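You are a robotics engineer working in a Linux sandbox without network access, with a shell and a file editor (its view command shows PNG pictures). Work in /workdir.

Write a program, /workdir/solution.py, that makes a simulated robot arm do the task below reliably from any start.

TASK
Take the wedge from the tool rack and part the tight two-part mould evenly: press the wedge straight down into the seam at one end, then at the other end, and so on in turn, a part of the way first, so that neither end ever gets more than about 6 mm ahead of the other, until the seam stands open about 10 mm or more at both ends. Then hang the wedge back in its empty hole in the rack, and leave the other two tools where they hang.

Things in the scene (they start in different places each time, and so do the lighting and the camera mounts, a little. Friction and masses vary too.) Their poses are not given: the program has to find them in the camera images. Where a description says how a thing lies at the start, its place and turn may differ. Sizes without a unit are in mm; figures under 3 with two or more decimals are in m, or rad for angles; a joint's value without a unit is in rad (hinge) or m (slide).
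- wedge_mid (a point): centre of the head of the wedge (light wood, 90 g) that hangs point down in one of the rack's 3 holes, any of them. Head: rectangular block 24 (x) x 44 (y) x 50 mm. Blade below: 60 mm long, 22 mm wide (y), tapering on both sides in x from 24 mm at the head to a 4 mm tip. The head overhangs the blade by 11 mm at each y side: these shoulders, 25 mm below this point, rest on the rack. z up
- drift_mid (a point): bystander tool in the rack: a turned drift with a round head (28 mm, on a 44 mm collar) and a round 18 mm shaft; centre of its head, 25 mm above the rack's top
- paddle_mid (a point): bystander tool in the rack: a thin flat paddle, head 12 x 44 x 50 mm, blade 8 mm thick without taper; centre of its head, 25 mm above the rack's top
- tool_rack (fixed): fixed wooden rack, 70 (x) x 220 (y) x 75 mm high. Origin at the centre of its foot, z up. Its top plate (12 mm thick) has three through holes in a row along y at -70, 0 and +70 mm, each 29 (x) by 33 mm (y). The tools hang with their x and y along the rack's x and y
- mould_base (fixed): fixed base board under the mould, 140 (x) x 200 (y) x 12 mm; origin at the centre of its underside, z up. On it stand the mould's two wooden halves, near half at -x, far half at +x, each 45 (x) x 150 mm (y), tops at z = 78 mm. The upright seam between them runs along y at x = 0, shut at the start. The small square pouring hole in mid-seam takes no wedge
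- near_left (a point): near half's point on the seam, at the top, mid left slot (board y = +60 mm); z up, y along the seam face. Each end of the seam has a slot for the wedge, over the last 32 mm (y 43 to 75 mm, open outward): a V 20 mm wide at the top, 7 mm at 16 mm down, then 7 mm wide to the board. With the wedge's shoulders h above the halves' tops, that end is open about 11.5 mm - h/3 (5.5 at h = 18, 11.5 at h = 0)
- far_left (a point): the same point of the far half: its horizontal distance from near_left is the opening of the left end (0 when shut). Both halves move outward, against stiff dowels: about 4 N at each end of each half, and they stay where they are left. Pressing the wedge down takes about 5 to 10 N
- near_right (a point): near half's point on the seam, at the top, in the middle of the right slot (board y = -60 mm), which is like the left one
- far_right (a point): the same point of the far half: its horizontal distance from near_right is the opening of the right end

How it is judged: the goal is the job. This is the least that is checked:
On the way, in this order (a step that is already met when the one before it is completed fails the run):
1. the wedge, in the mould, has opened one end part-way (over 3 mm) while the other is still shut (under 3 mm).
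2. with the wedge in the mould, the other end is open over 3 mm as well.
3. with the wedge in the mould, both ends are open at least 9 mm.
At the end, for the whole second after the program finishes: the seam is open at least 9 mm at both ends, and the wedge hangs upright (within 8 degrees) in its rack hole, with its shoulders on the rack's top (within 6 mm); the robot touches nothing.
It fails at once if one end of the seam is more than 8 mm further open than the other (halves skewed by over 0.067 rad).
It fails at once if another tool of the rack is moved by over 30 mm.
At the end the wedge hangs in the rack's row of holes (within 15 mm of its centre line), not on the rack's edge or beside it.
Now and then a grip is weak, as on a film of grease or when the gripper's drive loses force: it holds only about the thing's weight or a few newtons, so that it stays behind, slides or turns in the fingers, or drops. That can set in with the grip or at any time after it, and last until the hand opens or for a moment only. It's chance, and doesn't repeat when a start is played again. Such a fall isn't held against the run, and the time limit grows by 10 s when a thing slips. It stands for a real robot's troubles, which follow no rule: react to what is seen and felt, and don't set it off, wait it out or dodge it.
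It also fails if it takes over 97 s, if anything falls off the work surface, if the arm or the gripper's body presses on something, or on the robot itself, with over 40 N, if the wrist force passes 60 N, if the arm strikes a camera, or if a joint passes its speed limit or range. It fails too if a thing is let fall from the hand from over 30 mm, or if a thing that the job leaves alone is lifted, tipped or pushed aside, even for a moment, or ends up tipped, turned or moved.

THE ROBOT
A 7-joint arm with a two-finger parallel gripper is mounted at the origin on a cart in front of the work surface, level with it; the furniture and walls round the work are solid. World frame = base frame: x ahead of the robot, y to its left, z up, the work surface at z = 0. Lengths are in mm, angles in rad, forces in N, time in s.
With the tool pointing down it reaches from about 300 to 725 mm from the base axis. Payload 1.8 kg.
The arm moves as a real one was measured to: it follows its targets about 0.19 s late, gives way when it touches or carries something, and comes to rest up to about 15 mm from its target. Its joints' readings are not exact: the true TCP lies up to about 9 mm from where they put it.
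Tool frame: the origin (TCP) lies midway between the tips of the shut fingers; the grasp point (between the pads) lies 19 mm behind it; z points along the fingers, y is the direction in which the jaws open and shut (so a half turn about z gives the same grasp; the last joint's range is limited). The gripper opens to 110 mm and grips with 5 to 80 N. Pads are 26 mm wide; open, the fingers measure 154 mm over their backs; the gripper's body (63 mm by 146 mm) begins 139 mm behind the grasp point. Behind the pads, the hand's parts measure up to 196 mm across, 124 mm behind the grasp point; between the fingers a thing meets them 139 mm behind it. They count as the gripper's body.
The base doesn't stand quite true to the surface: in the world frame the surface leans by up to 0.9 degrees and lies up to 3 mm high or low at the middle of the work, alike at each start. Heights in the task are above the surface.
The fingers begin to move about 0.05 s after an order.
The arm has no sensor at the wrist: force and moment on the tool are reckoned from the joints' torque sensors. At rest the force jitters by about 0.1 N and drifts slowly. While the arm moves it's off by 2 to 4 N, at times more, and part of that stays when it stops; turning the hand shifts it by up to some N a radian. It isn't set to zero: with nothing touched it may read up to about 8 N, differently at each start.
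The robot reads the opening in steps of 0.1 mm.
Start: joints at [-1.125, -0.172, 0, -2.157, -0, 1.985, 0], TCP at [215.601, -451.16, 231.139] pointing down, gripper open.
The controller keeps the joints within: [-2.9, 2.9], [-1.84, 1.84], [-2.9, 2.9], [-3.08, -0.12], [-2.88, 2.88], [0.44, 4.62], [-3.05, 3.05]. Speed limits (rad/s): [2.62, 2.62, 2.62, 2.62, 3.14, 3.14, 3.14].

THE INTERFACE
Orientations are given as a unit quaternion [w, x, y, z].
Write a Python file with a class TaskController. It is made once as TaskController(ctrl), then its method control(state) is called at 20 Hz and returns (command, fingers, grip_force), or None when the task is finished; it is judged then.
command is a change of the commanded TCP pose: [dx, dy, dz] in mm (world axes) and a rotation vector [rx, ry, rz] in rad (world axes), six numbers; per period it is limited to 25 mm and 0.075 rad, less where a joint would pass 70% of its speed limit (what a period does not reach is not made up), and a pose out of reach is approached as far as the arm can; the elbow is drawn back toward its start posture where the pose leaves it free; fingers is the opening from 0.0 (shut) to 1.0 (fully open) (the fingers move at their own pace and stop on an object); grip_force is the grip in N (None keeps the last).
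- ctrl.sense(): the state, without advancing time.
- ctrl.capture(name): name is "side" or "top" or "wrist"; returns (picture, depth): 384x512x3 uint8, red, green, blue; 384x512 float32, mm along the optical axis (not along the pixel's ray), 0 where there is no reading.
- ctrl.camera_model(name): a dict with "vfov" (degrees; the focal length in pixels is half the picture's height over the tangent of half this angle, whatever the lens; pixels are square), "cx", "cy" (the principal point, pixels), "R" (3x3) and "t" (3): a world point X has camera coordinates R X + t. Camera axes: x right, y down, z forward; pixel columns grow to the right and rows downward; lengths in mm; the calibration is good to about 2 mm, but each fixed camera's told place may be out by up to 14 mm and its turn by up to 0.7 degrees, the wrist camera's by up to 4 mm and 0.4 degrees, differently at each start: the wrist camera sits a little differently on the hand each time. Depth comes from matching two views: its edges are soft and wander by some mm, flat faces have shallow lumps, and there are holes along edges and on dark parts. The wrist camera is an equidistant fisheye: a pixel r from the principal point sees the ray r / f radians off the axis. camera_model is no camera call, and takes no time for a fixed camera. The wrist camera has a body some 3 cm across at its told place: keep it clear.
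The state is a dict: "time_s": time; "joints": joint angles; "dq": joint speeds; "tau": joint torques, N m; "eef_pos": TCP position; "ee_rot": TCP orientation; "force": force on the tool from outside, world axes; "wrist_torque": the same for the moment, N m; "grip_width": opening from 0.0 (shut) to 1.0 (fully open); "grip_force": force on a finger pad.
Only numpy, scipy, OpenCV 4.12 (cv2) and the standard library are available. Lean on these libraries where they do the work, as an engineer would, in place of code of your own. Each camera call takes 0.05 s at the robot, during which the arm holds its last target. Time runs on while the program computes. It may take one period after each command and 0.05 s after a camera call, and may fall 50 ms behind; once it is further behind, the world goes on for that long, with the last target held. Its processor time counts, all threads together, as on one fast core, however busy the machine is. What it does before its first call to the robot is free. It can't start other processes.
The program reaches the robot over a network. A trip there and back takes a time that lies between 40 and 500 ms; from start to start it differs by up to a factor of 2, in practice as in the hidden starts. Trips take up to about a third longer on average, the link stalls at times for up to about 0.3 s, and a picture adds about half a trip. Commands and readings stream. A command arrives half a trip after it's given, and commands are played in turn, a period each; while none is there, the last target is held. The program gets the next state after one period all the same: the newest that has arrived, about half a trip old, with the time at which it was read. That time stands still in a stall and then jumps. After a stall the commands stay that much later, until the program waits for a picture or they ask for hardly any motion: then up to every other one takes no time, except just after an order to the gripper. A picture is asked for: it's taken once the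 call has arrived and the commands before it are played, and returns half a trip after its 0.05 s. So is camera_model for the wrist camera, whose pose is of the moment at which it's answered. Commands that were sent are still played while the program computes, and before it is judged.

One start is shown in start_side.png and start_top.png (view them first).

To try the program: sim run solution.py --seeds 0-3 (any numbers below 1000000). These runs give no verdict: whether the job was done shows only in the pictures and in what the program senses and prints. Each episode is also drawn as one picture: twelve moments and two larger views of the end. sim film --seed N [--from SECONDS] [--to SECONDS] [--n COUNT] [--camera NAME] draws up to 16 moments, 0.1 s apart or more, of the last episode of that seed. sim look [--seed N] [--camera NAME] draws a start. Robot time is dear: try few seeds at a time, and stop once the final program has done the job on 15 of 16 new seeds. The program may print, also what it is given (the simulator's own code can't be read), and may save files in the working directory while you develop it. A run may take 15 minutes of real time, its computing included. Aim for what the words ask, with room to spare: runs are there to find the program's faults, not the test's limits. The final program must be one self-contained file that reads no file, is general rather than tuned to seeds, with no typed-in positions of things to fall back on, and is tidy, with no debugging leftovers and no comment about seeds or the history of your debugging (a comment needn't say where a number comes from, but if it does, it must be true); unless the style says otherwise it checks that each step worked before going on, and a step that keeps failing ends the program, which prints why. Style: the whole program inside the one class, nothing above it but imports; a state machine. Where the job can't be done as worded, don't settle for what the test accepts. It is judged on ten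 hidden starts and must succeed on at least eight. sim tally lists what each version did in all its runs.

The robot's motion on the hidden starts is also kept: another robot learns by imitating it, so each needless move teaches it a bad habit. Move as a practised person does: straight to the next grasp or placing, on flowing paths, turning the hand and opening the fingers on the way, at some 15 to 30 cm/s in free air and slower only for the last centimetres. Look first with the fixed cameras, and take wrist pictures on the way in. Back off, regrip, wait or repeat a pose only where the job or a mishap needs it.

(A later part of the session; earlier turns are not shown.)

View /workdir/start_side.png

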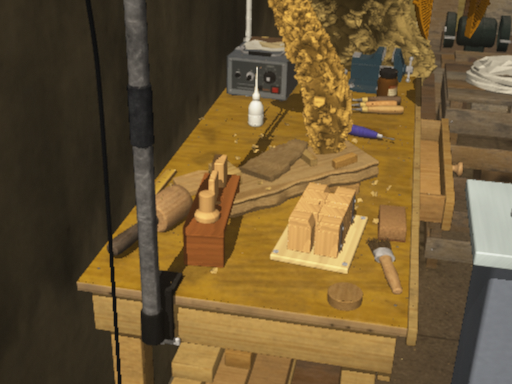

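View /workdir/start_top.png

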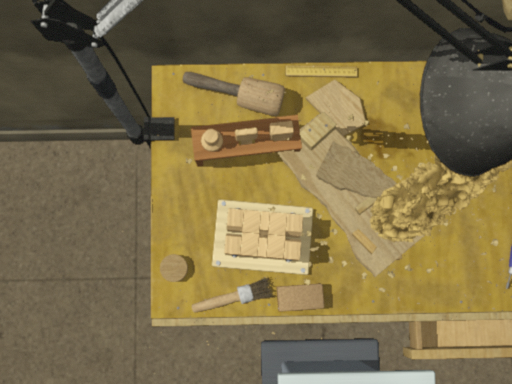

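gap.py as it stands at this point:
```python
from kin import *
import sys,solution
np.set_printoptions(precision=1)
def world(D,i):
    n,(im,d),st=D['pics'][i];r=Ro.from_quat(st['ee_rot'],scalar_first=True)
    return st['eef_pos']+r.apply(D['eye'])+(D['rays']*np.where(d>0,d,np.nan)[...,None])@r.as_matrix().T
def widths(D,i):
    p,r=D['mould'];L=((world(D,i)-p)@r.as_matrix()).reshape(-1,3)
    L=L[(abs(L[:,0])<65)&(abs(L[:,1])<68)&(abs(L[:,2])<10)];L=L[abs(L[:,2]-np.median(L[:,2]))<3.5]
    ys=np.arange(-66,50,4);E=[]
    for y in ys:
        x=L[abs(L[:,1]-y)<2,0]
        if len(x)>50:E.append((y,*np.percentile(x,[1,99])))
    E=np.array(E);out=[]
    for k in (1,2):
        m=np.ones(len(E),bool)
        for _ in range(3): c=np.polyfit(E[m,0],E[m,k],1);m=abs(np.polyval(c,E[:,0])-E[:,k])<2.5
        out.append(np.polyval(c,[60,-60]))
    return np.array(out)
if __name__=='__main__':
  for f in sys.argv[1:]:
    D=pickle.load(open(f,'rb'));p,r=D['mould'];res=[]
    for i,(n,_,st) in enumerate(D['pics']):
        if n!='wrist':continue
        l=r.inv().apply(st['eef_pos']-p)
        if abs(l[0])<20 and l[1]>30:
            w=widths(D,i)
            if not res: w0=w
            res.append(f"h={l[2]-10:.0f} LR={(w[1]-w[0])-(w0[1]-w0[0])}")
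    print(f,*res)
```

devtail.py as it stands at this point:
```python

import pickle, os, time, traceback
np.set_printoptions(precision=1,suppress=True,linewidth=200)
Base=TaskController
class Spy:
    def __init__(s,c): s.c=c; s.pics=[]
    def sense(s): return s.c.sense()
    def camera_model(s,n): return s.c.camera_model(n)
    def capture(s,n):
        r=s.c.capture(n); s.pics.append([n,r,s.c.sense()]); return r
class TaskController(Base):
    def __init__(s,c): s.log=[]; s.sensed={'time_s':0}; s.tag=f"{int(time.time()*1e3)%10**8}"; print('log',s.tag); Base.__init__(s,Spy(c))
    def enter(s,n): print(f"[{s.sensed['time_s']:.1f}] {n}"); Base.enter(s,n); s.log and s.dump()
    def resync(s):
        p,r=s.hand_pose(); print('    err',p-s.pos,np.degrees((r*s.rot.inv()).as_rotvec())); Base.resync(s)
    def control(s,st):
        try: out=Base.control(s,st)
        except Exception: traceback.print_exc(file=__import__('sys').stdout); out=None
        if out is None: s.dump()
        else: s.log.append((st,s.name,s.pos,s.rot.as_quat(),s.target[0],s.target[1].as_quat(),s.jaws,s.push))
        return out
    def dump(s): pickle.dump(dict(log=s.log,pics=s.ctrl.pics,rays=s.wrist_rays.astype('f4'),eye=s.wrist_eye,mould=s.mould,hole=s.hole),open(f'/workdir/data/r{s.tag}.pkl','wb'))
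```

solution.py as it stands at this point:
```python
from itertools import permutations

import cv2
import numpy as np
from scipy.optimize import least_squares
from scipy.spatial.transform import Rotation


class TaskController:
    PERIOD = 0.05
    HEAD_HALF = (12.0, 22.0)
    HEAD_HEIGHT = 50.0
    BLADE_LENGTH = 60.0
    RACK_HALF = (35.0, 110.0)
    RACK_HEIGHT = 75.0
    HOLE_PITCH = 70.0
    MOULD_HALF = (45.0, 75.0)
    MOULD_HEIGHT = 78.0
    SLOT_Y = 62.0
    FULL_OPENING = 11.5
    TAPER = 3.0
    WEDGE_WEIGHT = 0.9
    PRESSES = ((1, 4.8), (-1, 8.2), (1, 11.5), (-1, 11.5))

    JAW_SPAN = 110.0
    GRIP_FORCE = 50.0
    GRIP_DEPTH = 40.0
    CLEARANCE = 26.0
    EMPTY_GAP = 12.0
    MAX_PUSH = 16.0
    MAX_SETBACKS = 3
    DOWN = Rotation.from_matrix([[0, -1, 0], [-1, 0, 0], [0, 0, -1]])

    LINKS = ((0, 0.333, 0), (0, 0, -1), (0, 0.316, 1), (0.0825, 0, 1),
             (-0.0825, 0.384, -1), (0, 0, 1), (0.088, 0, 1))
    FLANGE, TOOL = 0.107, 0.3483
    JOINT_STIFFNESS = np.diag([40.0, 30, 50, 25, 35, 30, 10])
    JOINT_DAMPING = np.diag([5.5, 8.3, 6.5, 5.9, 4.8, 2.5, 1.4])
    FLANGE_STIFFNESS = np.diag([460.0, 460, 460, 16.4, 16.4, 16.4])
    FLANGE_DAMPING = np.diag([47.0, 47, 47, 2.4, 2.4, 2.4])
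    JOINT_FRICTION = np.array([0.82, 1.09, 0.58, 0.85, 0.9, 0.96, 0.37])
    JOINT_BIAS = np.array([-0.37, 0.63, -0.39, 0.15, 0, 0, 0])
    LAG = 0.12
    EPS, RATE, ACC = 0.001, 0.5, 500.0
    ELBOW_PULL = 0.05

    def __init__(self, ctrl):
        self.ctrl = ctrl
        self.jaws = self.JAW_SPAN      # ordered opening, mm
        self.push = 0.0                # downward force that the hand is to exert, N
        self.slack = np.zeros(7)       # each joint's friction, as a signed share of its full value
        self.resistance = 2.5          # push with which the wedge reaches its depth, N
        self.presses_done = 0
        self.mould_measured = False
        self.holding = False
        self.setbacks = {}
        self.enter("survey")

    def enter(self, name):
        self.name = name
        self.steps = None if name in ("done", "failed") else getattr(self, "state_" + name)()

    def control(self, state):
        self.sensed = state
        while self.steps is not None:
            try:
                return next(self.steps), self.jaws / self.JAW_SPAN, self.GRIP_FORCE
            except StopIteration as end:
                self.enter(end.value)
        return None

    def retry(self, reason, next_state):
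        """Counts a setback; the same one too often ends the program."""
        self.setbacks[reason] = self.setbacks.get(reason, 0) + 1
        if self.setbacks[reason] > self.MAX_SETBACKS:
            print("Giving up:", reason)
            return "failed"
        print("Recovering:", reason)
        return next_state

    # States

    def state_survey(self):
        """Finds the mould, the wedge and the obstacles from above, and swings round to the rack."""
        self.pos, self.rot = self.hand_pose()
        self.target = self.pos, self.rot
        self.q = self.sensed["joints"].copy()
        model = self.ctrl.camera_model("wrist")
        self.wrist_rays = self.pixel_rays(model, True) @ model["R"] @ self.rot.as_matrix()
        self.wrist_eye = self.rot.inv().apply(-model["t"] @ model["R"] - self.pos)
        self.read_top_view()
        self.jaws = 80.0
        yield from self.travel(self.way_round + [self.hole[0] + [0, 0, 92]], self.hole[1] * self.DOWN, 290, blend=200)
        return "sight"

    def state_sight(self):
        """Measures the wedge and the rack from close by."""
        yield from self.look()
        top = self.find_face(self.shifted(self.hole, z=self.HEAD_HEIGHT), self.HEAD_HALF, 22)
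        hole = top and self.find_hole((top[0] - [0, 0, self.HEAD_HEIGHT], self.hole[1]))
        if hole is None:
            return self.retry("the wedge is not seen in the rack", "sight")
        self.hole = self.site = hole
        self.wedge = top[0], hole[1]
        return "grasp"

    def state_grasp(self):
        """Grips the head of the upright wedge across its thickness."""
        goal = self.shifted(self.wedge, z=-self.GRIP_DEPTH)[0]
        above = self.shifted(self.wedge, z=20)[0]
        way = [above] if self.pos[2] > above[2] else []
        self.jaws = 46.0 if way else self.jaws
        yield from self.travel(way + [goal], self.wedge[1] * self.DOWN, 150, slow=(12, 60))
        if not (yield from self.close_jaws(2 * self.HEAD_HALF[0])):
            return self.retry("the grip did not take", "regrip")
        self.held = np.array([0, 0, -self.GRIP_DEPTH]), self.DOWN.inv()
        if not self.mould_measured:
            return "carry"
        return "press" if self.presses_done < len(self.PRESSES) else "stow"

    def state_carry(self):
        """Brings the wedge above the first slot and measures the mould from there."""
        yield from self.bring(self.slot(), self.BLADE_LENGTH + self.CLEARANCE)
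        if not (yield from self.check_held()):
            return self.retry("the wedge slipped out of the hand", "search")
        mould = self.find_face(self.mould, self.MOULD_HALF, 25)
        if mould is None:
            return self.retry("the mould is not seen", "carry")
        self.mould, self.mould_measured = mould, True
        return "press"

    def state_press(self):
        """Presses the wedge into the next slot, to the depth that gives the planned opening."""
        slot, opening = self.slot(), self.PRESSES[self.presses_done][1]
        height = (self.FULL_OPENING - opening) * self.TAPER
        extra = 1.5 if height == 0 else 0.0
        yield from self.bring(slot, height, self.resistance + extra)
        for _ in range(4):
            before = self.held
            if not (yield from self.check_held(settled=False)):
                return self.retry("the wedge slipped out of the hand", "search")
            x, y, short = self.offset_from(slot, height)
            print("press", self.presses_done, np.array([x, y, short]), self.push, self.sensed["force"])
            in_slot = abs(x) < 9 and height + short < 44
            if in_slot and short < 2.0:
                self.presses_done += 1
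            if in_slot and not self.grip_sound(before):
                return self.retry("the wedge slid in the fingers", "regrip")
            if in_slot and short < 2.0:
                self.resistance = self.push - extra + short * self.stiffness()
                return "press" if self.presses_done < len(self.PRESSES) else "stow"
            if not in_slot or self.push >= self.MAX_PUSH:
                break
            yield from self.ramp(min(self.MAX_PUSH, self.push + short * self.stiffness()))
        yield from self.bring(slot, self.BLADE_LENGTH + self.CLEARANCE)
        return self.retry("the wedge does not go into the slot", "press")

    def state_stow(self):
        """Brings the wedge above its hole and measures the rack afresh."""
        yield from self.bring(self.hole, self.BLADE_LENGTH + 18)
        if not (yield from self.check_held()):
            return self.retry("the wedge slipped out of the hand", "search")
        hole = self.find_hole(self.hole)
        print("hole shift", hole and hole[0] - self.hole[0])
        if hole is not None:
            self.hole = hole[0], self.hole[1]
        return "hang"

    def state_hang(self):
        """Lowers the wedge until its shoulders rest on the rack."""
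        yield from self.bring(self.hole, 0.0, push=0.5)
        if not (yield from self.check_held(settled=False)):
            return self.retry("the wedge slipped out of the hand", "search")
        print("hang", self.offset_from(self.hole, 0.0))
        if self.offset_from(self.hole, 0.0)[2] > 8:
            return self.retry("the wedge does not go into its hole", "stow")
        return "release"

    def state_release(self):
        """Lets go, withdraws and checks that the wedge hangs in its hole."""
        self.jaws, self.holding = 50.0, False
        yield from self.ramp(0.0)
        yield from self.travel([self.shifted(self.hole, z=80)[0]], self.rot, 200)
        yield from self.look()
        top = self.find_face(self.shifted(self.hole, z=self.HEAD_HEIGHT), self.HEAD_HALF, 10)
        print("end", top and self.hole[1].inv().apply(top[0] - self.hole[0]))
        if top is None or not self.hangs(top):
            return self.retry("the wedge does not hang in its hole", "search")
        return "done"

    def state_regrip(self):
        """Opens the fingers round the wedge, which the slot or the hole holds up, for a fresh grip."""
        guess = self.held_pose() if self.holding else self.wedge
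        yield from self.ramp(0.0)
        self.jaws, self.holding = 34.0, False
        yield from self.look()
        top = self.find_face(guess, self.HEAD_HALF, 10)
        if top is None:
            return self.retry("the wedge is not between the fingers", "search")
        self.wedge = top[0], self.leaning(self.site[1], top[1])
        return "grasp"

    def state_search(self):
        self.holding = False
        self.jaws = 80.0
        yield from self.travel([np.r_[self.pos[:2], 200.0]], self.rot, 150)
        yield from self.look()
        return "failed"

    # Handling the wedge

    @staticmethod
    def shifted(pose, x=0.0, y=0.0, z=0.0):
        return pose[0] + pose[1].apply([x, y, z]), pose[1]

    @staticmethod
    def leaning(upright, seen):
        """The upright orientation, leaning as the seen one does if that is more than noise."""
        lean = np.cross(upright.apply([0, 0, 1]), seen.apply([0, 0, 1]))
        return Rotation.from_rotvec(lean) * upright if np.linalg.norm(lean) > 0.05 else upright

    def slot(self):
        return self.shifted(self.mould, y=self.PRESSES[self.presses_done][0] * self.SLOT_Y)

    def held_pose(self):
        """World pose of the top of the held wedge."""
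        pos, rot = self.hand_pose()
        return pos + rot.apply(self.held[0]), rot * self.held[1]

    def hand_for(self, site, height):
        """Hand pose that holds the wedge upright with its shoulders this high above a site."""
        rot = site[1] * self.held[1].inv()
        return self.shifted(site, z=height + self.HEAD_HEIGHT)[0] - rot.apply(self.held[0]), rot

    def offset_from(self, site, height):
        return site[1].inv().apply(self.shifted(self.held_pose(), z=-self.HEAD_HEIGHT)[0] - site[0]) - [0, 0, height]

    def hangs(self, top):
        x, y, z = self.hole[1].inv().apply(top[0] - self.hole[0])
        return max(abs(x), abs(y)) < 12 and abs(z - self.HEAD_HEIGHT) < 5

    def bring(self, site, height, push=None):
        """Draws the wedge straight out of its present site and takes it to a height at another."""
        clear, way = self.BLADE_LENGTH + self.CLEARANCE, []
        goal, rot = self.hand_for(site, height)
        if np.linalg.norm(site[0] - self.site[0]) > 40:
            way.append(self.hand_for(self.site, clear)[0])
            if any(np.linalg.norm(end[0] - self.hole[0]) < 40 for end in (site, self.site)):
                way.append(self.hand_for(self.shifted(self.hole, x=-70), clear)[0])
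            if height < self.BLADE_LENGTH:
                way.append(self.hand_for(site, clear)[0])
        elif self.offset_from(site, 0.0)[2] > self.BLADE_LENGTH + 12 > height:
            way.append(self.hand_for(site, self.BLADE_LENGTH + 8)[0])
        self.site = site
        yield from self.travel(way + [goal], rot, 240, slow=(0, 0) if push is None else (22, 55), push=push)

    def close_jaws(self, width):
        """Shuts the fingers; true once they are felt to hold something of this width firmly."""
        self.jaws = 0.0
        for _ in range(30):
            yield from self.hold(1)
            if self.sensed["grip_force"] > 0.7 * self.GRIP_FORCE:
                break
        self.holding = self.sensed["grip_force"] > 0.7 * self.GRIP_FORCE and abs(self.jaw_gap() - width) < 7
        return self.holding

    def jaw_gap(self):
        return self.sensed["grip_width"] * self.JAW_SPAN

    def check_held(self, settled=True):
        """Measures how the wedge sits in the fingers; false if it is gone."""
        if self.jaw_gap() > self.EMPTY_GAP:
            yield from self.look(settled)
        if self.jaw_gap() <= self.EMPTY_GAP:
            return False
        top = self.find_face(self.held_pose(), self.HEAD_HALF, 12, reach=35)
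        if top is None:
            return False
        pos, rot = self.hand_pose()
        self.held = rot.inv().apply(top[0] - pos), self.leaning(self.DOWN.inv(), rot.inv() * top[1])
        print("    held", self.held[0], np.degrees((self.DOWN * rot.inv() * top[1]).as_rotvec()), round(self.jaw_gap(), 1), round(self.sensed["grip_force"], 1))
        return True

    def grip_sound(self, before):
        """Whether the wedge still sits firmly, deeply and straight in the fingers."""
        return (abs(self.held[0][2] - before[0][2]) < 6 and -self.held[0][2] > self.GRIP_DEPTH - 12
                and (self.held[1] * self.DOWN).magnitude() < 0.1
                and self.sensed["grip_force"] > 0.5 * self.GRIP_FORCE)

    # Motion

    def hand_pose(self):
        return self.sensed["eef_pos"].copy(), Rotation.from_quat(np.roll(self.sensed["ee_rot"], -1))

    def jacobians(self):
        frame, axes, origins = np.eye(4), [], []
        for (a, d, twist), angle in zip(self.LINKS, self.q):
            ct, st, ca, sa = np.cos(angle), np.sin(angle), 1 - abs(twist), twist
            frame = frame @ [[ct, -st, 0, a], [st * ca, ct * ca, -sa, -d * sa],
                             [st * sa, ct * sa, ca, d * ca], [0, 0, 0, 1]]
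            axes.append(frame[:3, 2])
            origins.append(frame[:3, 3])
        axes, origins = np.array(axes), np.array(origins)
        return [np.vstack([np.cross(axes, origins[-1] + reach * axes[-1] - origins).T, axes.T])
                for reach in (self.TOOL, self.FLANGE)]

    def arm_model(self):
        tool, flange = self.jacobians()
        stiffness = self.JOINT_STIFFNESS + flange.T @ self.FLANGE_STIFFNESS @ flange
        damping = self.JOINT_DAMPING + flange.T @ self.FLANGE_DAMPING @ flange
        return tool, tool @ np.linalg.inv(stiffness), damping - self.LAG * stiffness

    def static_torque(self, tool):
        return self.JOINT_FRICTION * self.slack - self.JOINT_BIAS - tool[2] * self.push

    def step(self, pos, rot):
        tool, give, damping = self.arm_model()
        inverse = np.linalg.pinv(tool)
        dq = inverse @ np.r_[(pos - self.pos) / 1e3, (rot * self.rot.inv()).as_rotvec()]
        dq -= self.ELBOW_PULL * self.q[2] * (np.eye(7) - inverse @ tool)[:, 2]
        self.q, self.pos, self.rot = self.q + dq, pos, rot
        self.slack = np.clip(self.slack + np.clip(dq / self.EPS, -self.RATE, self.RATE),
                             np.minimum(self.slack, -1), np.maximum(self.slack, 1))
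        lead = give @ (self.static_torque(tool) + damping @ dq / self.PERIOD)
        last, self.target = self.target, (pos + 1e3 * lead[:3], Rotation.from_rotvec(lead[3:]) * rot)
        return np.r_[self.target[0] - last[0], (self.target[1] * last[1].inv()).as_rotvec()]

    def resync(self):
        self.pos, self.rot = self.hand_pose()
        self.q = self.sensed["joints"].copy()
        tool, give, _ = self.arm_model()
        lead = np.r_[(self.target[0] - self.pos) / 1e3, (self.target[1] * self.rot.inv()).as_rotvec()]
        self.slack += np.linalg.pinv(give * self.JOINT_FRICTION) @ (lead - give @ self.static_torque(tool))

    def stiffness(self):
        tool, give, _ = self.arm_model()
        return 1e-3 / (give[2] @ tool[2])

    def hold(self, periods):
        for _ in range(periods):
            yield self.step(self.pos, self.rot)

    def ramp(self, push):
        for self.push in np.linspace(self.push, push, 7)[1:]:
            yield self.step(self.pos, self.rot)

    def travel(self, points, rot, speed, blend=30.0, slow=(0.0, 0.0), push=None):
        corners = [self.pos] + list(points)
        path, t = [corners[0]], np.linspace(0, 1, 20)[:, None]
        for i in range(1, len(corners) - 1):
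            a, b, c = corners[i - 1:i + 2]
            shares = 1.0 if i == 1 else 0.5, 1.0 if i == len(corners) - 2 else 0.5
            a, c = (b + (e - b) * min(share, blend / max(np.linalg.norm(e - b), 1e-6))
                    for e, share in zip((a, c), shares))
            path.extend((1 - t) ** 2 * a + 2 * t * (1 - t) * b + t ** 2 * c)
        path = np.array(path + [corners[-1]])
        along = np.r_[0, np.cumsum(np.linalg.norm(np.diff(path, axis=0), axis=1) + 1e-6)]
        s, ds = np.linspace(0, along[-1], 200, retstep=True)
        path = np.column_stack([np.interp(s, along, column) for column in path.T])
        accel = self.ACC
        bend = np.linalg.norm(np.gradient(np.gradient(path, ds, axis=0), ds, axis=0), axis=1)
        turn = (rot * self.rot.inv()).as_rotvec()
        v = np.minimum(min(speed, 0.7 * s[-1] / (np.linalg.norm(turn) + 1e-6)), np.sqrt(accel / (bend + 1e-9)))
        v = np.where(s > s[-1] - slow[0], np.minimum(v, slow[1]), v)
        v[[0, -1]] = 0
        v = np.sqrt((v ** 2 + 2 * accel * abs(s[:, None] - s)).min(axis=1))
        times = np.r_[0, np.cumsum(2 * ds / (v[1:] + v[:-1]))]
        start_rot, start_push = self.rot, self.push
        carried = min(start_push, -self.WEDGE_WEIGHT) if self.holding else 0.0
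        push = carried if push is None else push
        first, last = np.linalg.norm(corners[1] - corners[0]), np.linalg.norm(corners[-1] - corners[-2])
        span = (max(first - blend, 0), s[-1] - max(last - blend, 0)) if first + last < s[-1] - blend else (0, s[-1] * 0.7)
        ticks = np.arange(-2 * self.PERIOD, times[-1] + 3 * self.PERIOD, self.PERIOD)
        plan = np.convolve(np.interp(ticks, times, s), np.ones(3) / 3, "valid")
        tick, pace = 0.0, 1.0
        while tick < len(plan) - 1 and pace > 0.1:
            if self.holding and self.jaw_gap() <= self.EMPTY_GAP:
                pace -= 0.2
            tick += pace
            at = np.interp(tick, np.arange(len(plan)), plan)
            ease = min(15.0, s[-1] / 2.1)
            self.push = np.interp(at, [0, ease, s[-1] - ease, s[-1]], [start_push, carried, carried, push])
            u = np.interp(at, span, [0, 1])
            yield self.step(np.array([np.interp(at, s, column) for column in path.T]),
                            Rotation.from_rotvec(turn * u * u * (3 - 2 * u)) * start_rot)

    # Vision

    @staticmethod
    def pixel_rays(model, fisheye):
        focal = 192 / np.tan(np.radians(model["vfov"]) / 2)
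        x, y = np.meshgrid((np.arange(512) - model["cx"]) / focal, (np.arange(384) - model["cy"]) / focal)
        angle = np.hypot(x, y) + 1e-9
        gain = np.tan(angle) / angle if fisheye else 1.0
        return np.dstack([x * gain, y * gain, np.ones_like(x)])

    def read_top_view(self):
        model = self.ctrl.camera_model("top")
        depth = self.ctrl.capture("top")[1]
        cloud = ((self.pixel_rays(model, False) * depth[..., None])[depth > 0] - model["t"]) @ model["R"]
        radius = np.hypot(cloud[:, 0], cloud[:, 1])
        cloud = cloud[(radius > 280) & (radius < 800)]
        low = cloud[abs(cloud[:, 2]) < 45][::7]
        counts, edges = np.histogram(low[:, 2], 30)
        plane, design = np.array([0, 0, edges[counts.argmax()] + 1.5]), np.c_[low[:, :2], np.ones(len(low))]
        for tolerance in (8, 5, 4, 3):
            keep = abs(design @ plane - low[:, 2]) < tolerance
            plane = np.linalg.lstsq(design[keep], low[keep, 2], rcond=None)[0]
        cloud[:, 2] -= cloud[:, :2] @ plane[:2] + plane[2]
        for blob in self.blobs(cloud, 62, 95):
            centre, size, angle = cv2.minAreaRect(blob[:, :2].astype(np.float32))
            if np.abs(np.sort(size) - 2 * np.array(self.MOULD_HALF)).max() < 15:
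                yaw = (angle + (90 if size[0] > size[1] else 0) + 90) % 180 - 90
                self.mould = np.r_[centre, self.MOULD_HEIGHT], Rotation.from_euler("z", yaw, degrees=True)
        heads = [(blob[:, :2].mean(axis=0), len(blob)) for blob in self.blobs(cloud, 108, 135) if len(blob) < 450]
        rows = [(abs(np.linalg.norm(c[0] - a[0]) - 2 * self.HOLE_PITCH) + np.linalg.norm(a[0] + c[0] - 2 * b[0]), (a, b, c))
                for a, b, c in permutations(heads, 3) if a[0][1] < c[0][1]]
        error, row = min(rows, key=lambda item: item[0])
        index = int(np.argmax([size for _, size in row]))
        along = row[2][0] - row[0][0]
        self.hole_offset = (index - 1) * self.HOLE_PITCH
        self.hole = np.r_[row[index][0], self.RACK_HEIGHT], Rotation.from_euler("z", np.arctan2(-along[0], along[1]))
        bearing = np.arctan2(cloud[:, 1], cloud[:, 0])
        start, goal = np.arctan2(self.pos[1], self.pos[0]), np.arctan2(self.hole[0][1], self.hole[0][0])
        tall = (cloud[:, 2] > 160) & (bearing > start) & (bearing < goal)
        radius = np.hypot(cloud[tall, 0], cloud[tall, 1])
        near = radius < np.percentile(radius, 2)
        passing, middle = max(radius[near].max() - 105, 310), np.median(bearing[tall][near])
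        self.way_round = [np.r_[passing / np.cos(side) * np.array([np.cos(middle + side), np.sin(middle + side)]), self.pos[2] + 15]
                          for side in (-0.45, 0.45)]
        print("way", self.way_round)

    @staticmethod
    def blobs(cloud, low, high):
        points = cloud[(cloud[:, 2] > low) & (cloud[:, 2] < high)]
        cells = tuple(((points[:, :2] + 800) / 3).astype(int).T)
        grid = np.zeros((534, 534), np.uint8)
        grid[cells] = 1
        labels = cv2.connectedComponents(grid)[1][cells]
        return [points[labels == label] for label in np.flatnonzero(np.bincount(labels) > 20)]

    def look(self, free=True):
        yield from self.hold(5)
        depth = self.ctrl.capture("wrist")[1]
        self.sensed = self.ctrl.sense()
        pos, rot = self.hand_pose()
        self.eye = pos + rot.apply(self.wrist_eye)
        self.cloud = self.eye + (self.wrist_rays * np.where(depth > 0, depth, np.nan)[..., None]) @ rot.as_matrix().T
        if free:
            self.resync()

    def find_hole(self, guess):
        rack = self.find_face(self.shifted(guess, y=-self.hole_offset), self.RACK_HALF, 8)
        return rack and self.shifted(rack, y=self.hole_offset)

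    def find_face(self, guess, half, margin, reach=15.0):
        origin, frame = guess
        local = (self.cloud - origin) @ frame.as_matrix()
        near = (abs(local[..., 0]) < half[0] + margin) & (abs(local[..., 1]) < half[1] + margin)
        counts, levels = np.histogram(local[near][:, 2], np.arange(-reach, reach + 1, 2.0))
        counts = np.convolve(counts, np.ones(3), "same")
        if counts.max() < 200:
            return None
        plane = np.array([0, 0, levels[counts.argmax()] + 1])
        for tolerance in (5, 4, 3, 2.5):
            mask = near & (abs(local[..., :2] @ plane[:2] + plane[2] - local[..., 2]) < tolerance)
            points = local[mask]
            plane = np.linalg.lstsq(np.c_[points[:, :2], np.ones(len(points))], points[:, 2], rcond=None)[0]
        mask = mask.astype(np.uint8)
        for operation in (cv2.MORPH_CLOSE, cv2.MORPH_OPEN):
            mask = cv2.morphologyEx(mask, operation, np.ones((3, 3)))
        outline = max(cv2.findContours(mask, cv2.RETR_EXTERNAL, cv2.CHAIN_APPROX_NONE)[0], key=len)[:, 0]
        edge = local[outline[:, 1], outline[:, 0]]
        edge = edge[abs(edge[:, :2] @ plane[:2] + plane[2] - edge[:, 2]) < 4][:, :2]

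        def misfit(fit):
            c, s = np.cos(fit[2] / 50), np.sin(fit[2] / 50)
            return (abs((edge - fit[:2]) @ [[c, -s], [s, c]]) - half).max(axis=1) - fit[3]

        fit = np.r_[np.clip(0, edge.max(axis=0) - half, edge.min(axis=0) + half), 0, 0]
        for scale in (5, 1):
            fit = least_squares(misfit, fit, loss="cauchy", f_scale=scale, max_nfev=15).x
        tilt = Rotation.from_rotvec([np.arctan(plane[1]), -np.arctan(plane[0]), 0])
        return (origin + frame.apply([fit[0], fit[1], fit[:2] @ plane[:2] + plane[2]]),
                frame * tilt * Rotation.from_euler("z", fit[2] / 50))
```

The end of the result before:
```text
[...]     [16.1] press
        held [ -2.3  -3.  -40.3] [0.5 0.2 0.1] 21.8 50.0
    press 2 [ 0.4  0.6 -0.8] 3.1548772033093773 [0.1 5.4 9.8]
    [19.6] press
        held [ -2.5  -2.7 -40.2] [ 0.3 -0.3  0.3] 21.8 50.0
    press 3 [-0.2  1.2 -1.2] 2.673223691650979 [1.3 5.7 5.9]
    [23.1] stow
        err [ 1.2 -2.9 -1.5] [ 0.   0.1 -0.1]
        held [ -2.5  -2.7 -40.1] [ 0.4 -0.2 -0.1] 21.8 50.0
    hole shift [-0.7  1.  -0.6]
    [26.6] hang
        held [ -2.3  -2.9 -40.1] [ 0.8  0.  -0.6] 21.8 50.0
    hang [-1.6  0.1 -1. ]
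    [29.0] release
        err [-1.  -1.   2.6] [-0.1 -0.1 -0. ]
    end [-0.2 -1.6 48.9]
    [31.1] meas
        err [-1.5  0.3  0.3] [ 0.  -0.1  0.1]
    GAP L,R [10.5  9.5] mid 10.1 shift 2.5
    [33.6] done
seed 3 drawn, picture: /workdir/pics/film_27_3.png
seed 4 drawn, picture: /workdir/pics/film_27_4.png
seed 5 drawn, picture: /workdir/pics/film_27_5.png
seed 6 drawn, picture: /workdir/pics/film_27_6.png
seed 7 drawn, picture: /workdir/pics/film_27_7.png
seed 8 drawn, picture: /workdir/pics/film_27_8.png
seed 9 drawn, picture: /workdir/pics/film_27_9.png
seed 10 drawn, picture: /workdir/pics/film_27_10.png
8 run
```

```bash
cd /workdir; python -c "
from gap import *
D=pickle.load(open('data/r24484195.pkl','rb'));ims=[]
for i in (1,7):
    W=world(D,i);ims.append(np.hstack([D['pics'][i][1][0][...,::-1],col(W[...,2],60,100)]))
D=pickle.load(open('data/r24486399.pkl','rb'))
W=world(D,-1);ims.append(np.hstack([cv2.resize(x[20:212,130:386],None,fx=2,fy=2) for x in (D['pics'][-1][1][0][...,::-1],col(W[...,2],60,100))]))
cv2.imwrite('a.png',np.vstack(ims))
"
```

View /workdir/a.png

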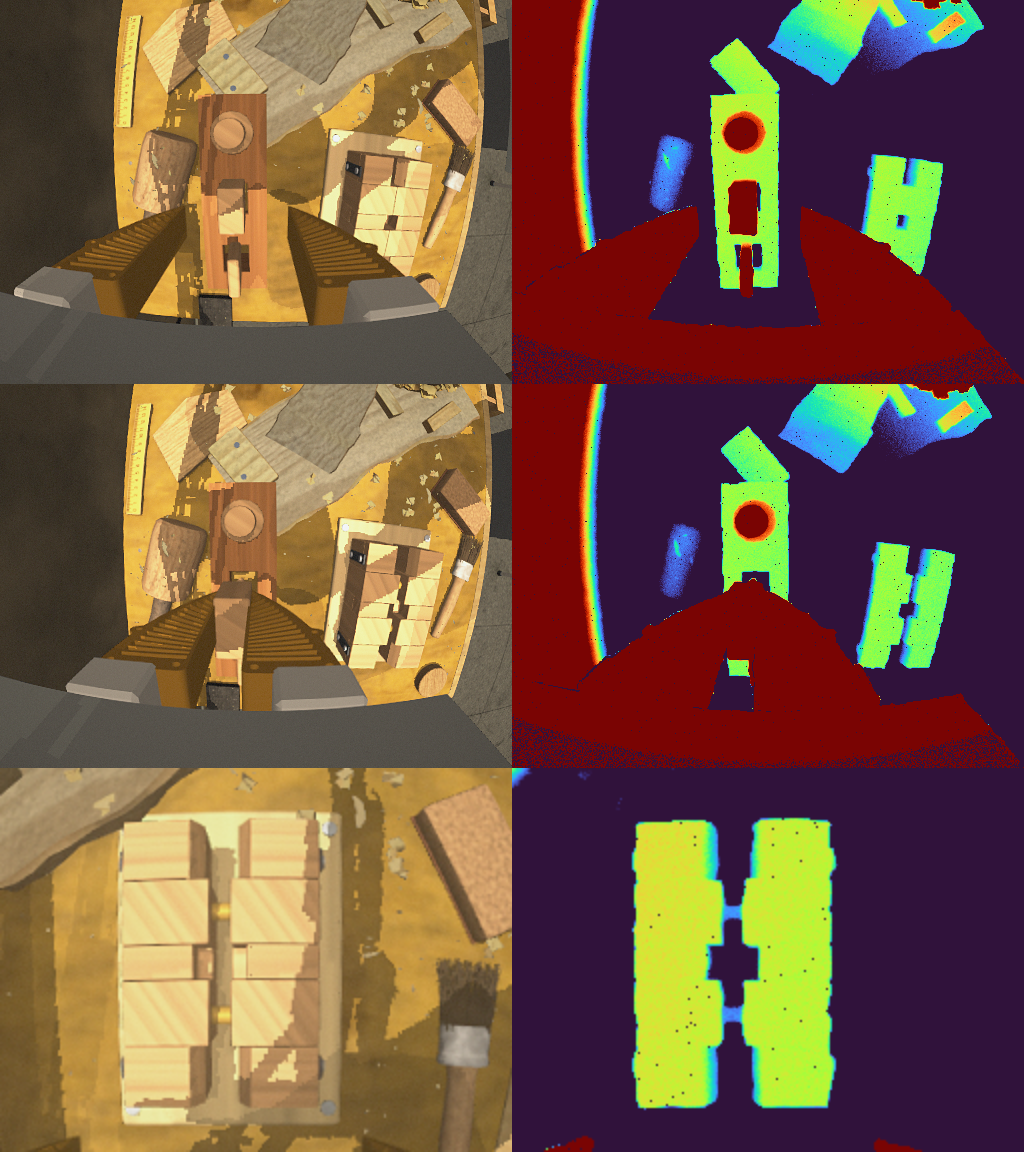

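```bash
cd /workdir; cat > gap2.py <<'E'
from gap import *
M=pickle.load(open(sorted(glob.glob('data/p*'))[0],'rb'));m=M['wrist_m'];RC=m['R']@Ro.from_quat(M['st']['ee_rot'],scalar_first=True).as_matrix();f=192/np.tan(np.radians(m['vfov'])/2)
def rect(D,i):
    n,(im,d),st=D['pics'][i];r=Ro.from_quat(st['ee_rot'],scalar_first=True);p,mr=D['mould']
    L=((world(D,i)-p)@mr.as_matrix()).reshape(-1,3);z=np.median(L[(abs(abs(L[:,0])-28)<10)&(abs(L[:,1])<40)&(abs(L[:,2])<10),2])
    x,y=np.meshgrid(np.arange(-60,60,.25),np.arange(-80,80,.25));P=p+mr.apply(np.c_[x.ravel(),y.ravel(),0*x.ravel()+z])
    C=(r.inv().apply(P-st['eef_pos'])-D['eye'])@RC.T;rr=np.hypot(C[:,0],C[:,1]);k=f*np.arctan2(rr,C[:,2])/rr
    return cv2.remap(im,(C[:,0]*k+m['cx']).reshape(x.shape).astype('f4'),(C[:,1]*k+m['cy']).reshape(x.shape).astype('f4'),cv2.INTER_CUBIC)
def outer(im):
    g=np.log(im.astype(float)+8);xs=np.arange(-60,60,.25);E=[]
    for y in range(-68,69,4):
        row=cv2.GaussianBlur(g[(y+78)*4:(y+82)*4].mean(0)[None],(0,0),2)[0];gr=np.linalg.norm(np.gradient(row,axis=0),axis=1)
        e=[xs[k][gr[k].argmax()] for k in ((xs>-12)&(xs<0.5),(xs>1.5)&(xs<13))]
        if 15<abs(y)<41:E.append((y,e[1]-e[0]))
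    E=np.array(E);a,b=np.median(E[E[:,0]>0,1]),np.median(E[E[:,0]<0,1]);return a,b
if __name__=='__main__':
  ims=[]
  for fn in sys.argv[1:]:
    D=pickle.load(open(fn,'rb'));im=rect(D,-1);print(fn,'gap at y=+28,-28',outer(im));ims.append(np.vstack([rect(D,3)[:,120:360],im[:,120:360]]))
  a=np.hstack(ims)[...,::-1].copy()
  for y in range(0,a.shape[0],80): a[y:y+8,::20]=(255,0,0)
  cv2.imwrite('a.png',a)
E
python gap2.py data/r244587*.pkl data/r24458808.pkl data/r24483528.pkl data/r24486*.pkl
```

View /workdir/a.png

```text
data/r24458792.pkl gap at y=+28,-28 (np.float64(12.0), np.float64(11.75))
data/r24458798.pkl gap at y=+28,-28 (np.float64(11.75), np.float64(11.5))
data/r24458808.pkl gap at y=+28,-28 (np.float64(11.75), np.float64(11.25))
data/r24483528.pkl gap at y=+28,-28 (np.float64(11.5), np.float64(11.5))
data/r24486293.pkl gap at y=+28,-28 (np.float64(11.25), np.float64(11.5))
data/r24486399.pkl gap at y=+28,-28 (np.float64(11.75), np.float64(11.25))
```

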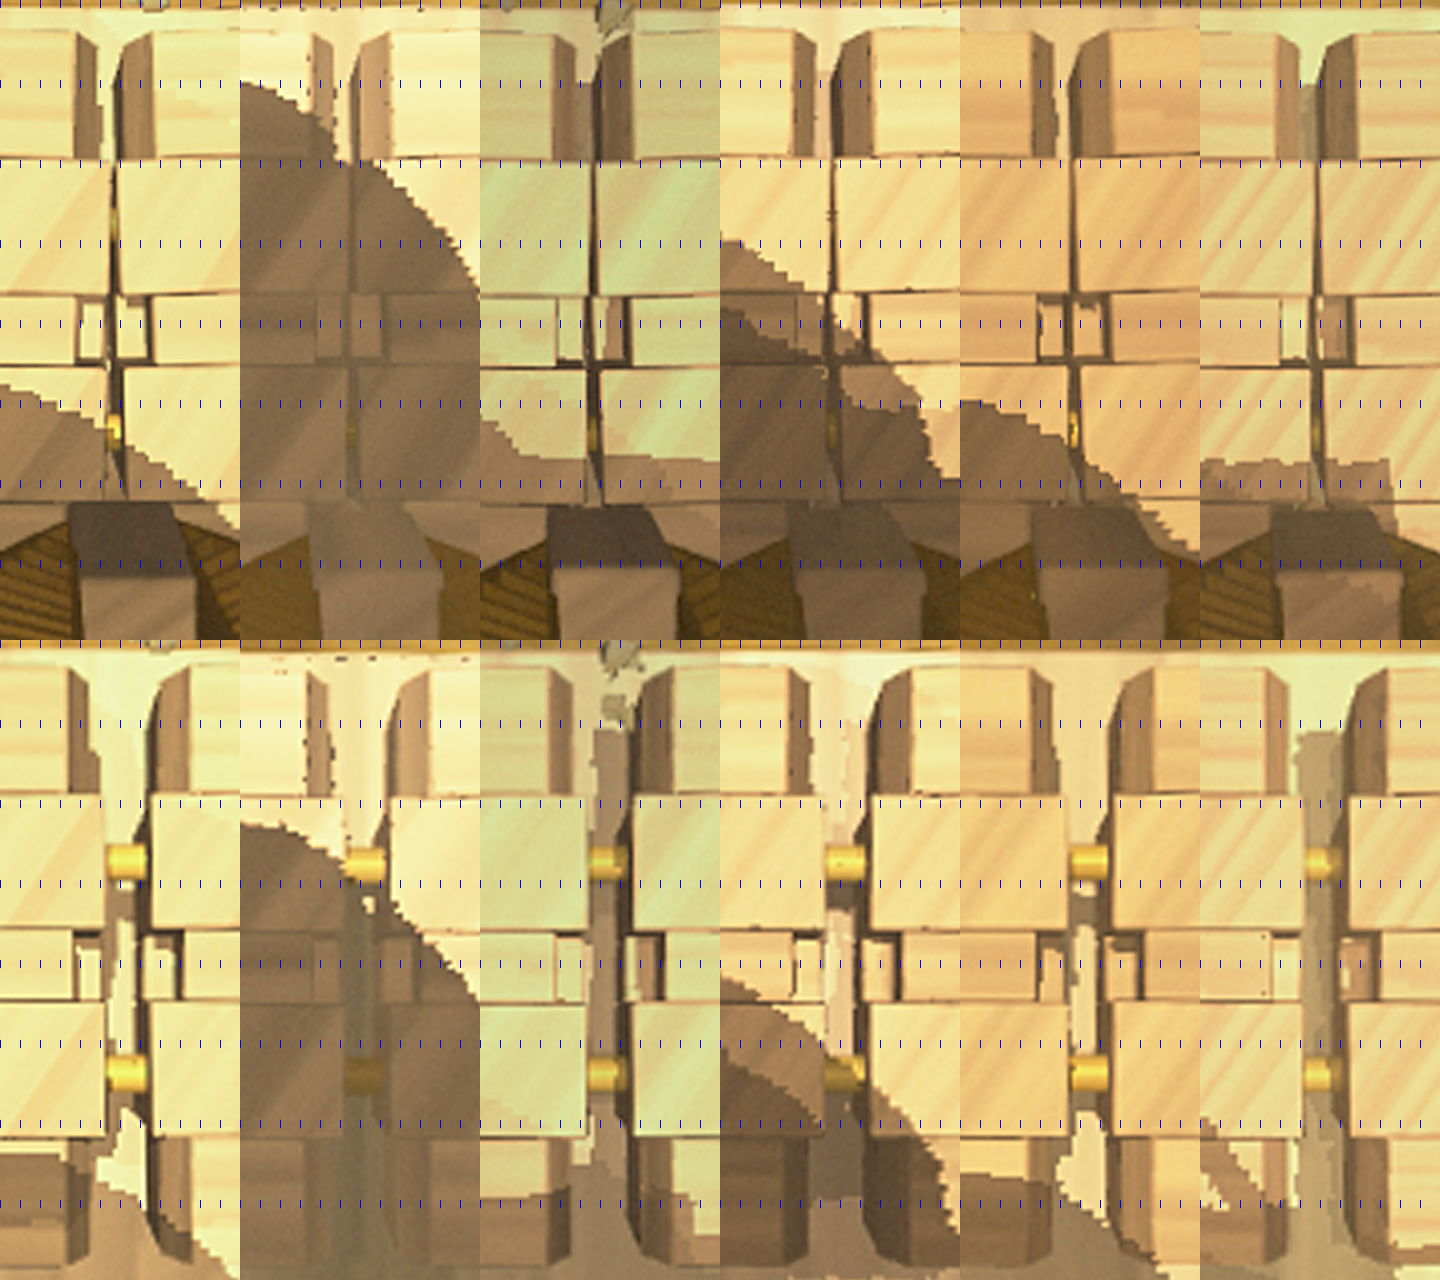

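```bash
cd /workdir; python - <<'E'
s=open('solution.py').read()
a=s.index("        edge = edge[abs(edge");b=s.index("        tilt = Rotation.from_rotvec([np.arctan(plane")
s=s[:a]+'''        edge = edge[abs(edge[:, :2] @ plane[:2] + plane[2] - edge[:, 2]) < 4][:, :2]
        edge = edge[(abs(edge) - half).max(axis=1) < margin - 2]
        if len(edge) < 30:
            return None

        def misfit(fit):
            c, s = np.cos(fit[2] / 50), np.sin(fit[2] / 50)
            return (abs((edge - fit[:2]) @ [[c, -s], [s, c]]) - half).max(axis=1) + self.EDGE_LOSS

        starts = [np.zeros(3)] + [np.r_[corner, 0] for corner in (edge.min(axis=0) + half, (edge.min(axis=0) + edge.max(axis=0)) / 2)]
        fit = min((least_squares(misfit, start, loss="cauchy", f_scale=1.5, max_nfev=15) for start in starts),
                  key=lambda result: result.cost).x
'''+s[b:]
s=s.replace("    MAX_PUSH =","    EDGE_LOSS = 1.4\n    MAX_PUSH =")
s=s.replace("""        yield from self.travel([np.r_[self.pos[:2], 200.0]], self.rot, 150)
""","""        middle = (self.mould[0] + self.shifted(self.hole, y=-self.hole_offset)[0]) / 2
        vantage = middle + [-20, 100, 130]
        yield from self.travel([np.r_[self.pos[:2], vantage[2]], vantage], self.DOWN, 220, blend=60)
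""")
s=s.replace("""        cloud[:, 2] -= cloud[:, :2] @ plane[:2] + plane[2]
""","""        cloud[:, 2] -= cloud[:, :2] @ plane[:2] + plane[2]
        self.scene = cloud
""")
open('solution.py','w').write(s)
s=open('devtail.py').read()
s=s.replace("; s.log and s.dump()","").replace('''f"{int(time.time()*1e3)%10**8}"''','''f"{int(time.time())%10**5}_{os.urandom(2).hex()}"''').replace("mould=s.mould,","mould=s.mould,scene=s.scene,off=s.hole_offset,")
open('devtail.py','w').write(s)
E
cat > drop.py <<'E'
Dev2=TaskController
class TaskController(Dev2):
    n=0;when=None
    def control(s,st):
        out=Dev2.control(s,st)
        if out is not None and (s.holding or s.n):
            s.n+=1
            if s.when is None: s.when=WHEN[int(s.mould[0][0]*1000)%len(WHEN)]; print('DROP at tick',s.when)
            if s.when<=s.n<s.when+6: out=(out[0],26/110,5.)
        return out
E
(cat drop.py; echo "WHEN=[14,20,25,30,36,45,78,84,90,130]") > d1.py; ./go 11-14 d1.py | grep -v "err\|held"
```

```text
seed 11: ran (12.91 s, 0.05 s of it while the program computed)
  peaks (forces smoothed over 0.04 s; joint_speed as a share of its limit): {'wrist_N': 2.2, 'joint_speed': 0.49}
  printed:
    log 24644_1917
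    [0.0] survey
    way [array([ 281. , -199.9,  247. ]), array([331.3,  95.9, 247. ])]
    [4.1] sight
    [5.0] grasp
    [6.8] carry
    DROP at tick 25
    Recovering: the wedge slipped out of the hand
    [9.5] search
    [11.5] failed
seed 12: ran (18.32 s)
  peaks (forces smoothed over 0.04 s; joint_speed as a share of its limit): {'wrist_N': 3.05, 'joint_speed': 0.49}
  printed:
    log 24644_998a
    [0.0] survey
    way [array([ 295.5, -205.1,  247. ]), array([344.4, 104. , 247. ])]
    [4.6] sight
    [5.6] grasp
    [7.4] carry
    DROP at tick 84
    [10.3] press
    press 0 [ 0.   0.7 -0.5] 2.5 [1.1 3.2 2.1]
    [12.4] press
    Recovering: the wedge slipped out of the hand
    [14.1] search
    [16.8] failed
seed 13: ran (12.57 s)
  peaks (forces smoothed over 0.04 s; joint_speed as a share of its limit): {'wrist_N': 2.27, 'joint_speed': 0.51}
  printed:
    log 24644_7c6a
    [0.0] survey
    way [array([ 305.4, -209.6,  247. ]), array([354., 109., 247.])]
    [4.4] sight
    [5.2] grasp
    [6.9] carry
    DROP at tick 20
    Recovering: the wedge slipped out of the hand
    [9.0] search
    [11.1] failed
seed 14: ran (12.22 s)
  peaks (forces smoothed over 0.04 s; joint_speed as a share of its limit): {'wrist_N': 1.5, 'joint_speed': 0.5}
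  printed:
    log 24644_6e8a
    [0.0] survey
    way [array([ 300. , -198.5,  247. ]), array([341.9, 111.6, 247. ])]
    [4.6] sight
    [5.5] grasp
    [7.3] carry
    DROP at tick 84
    Recovering: the wedge slipped out of the hand
    [8.7] search
    [10.7] failed
seed 11 drawn, picture: /workdir/pics/film_31_11.png
seed 12 drawn, picture: /workdir/pics/film_31_12.png
seed 13 drawn, picture: /workdir/pics/film_31_13.png
seed 14 drawn, picture: /workdir/pics/film_31_14.png
4 run
```

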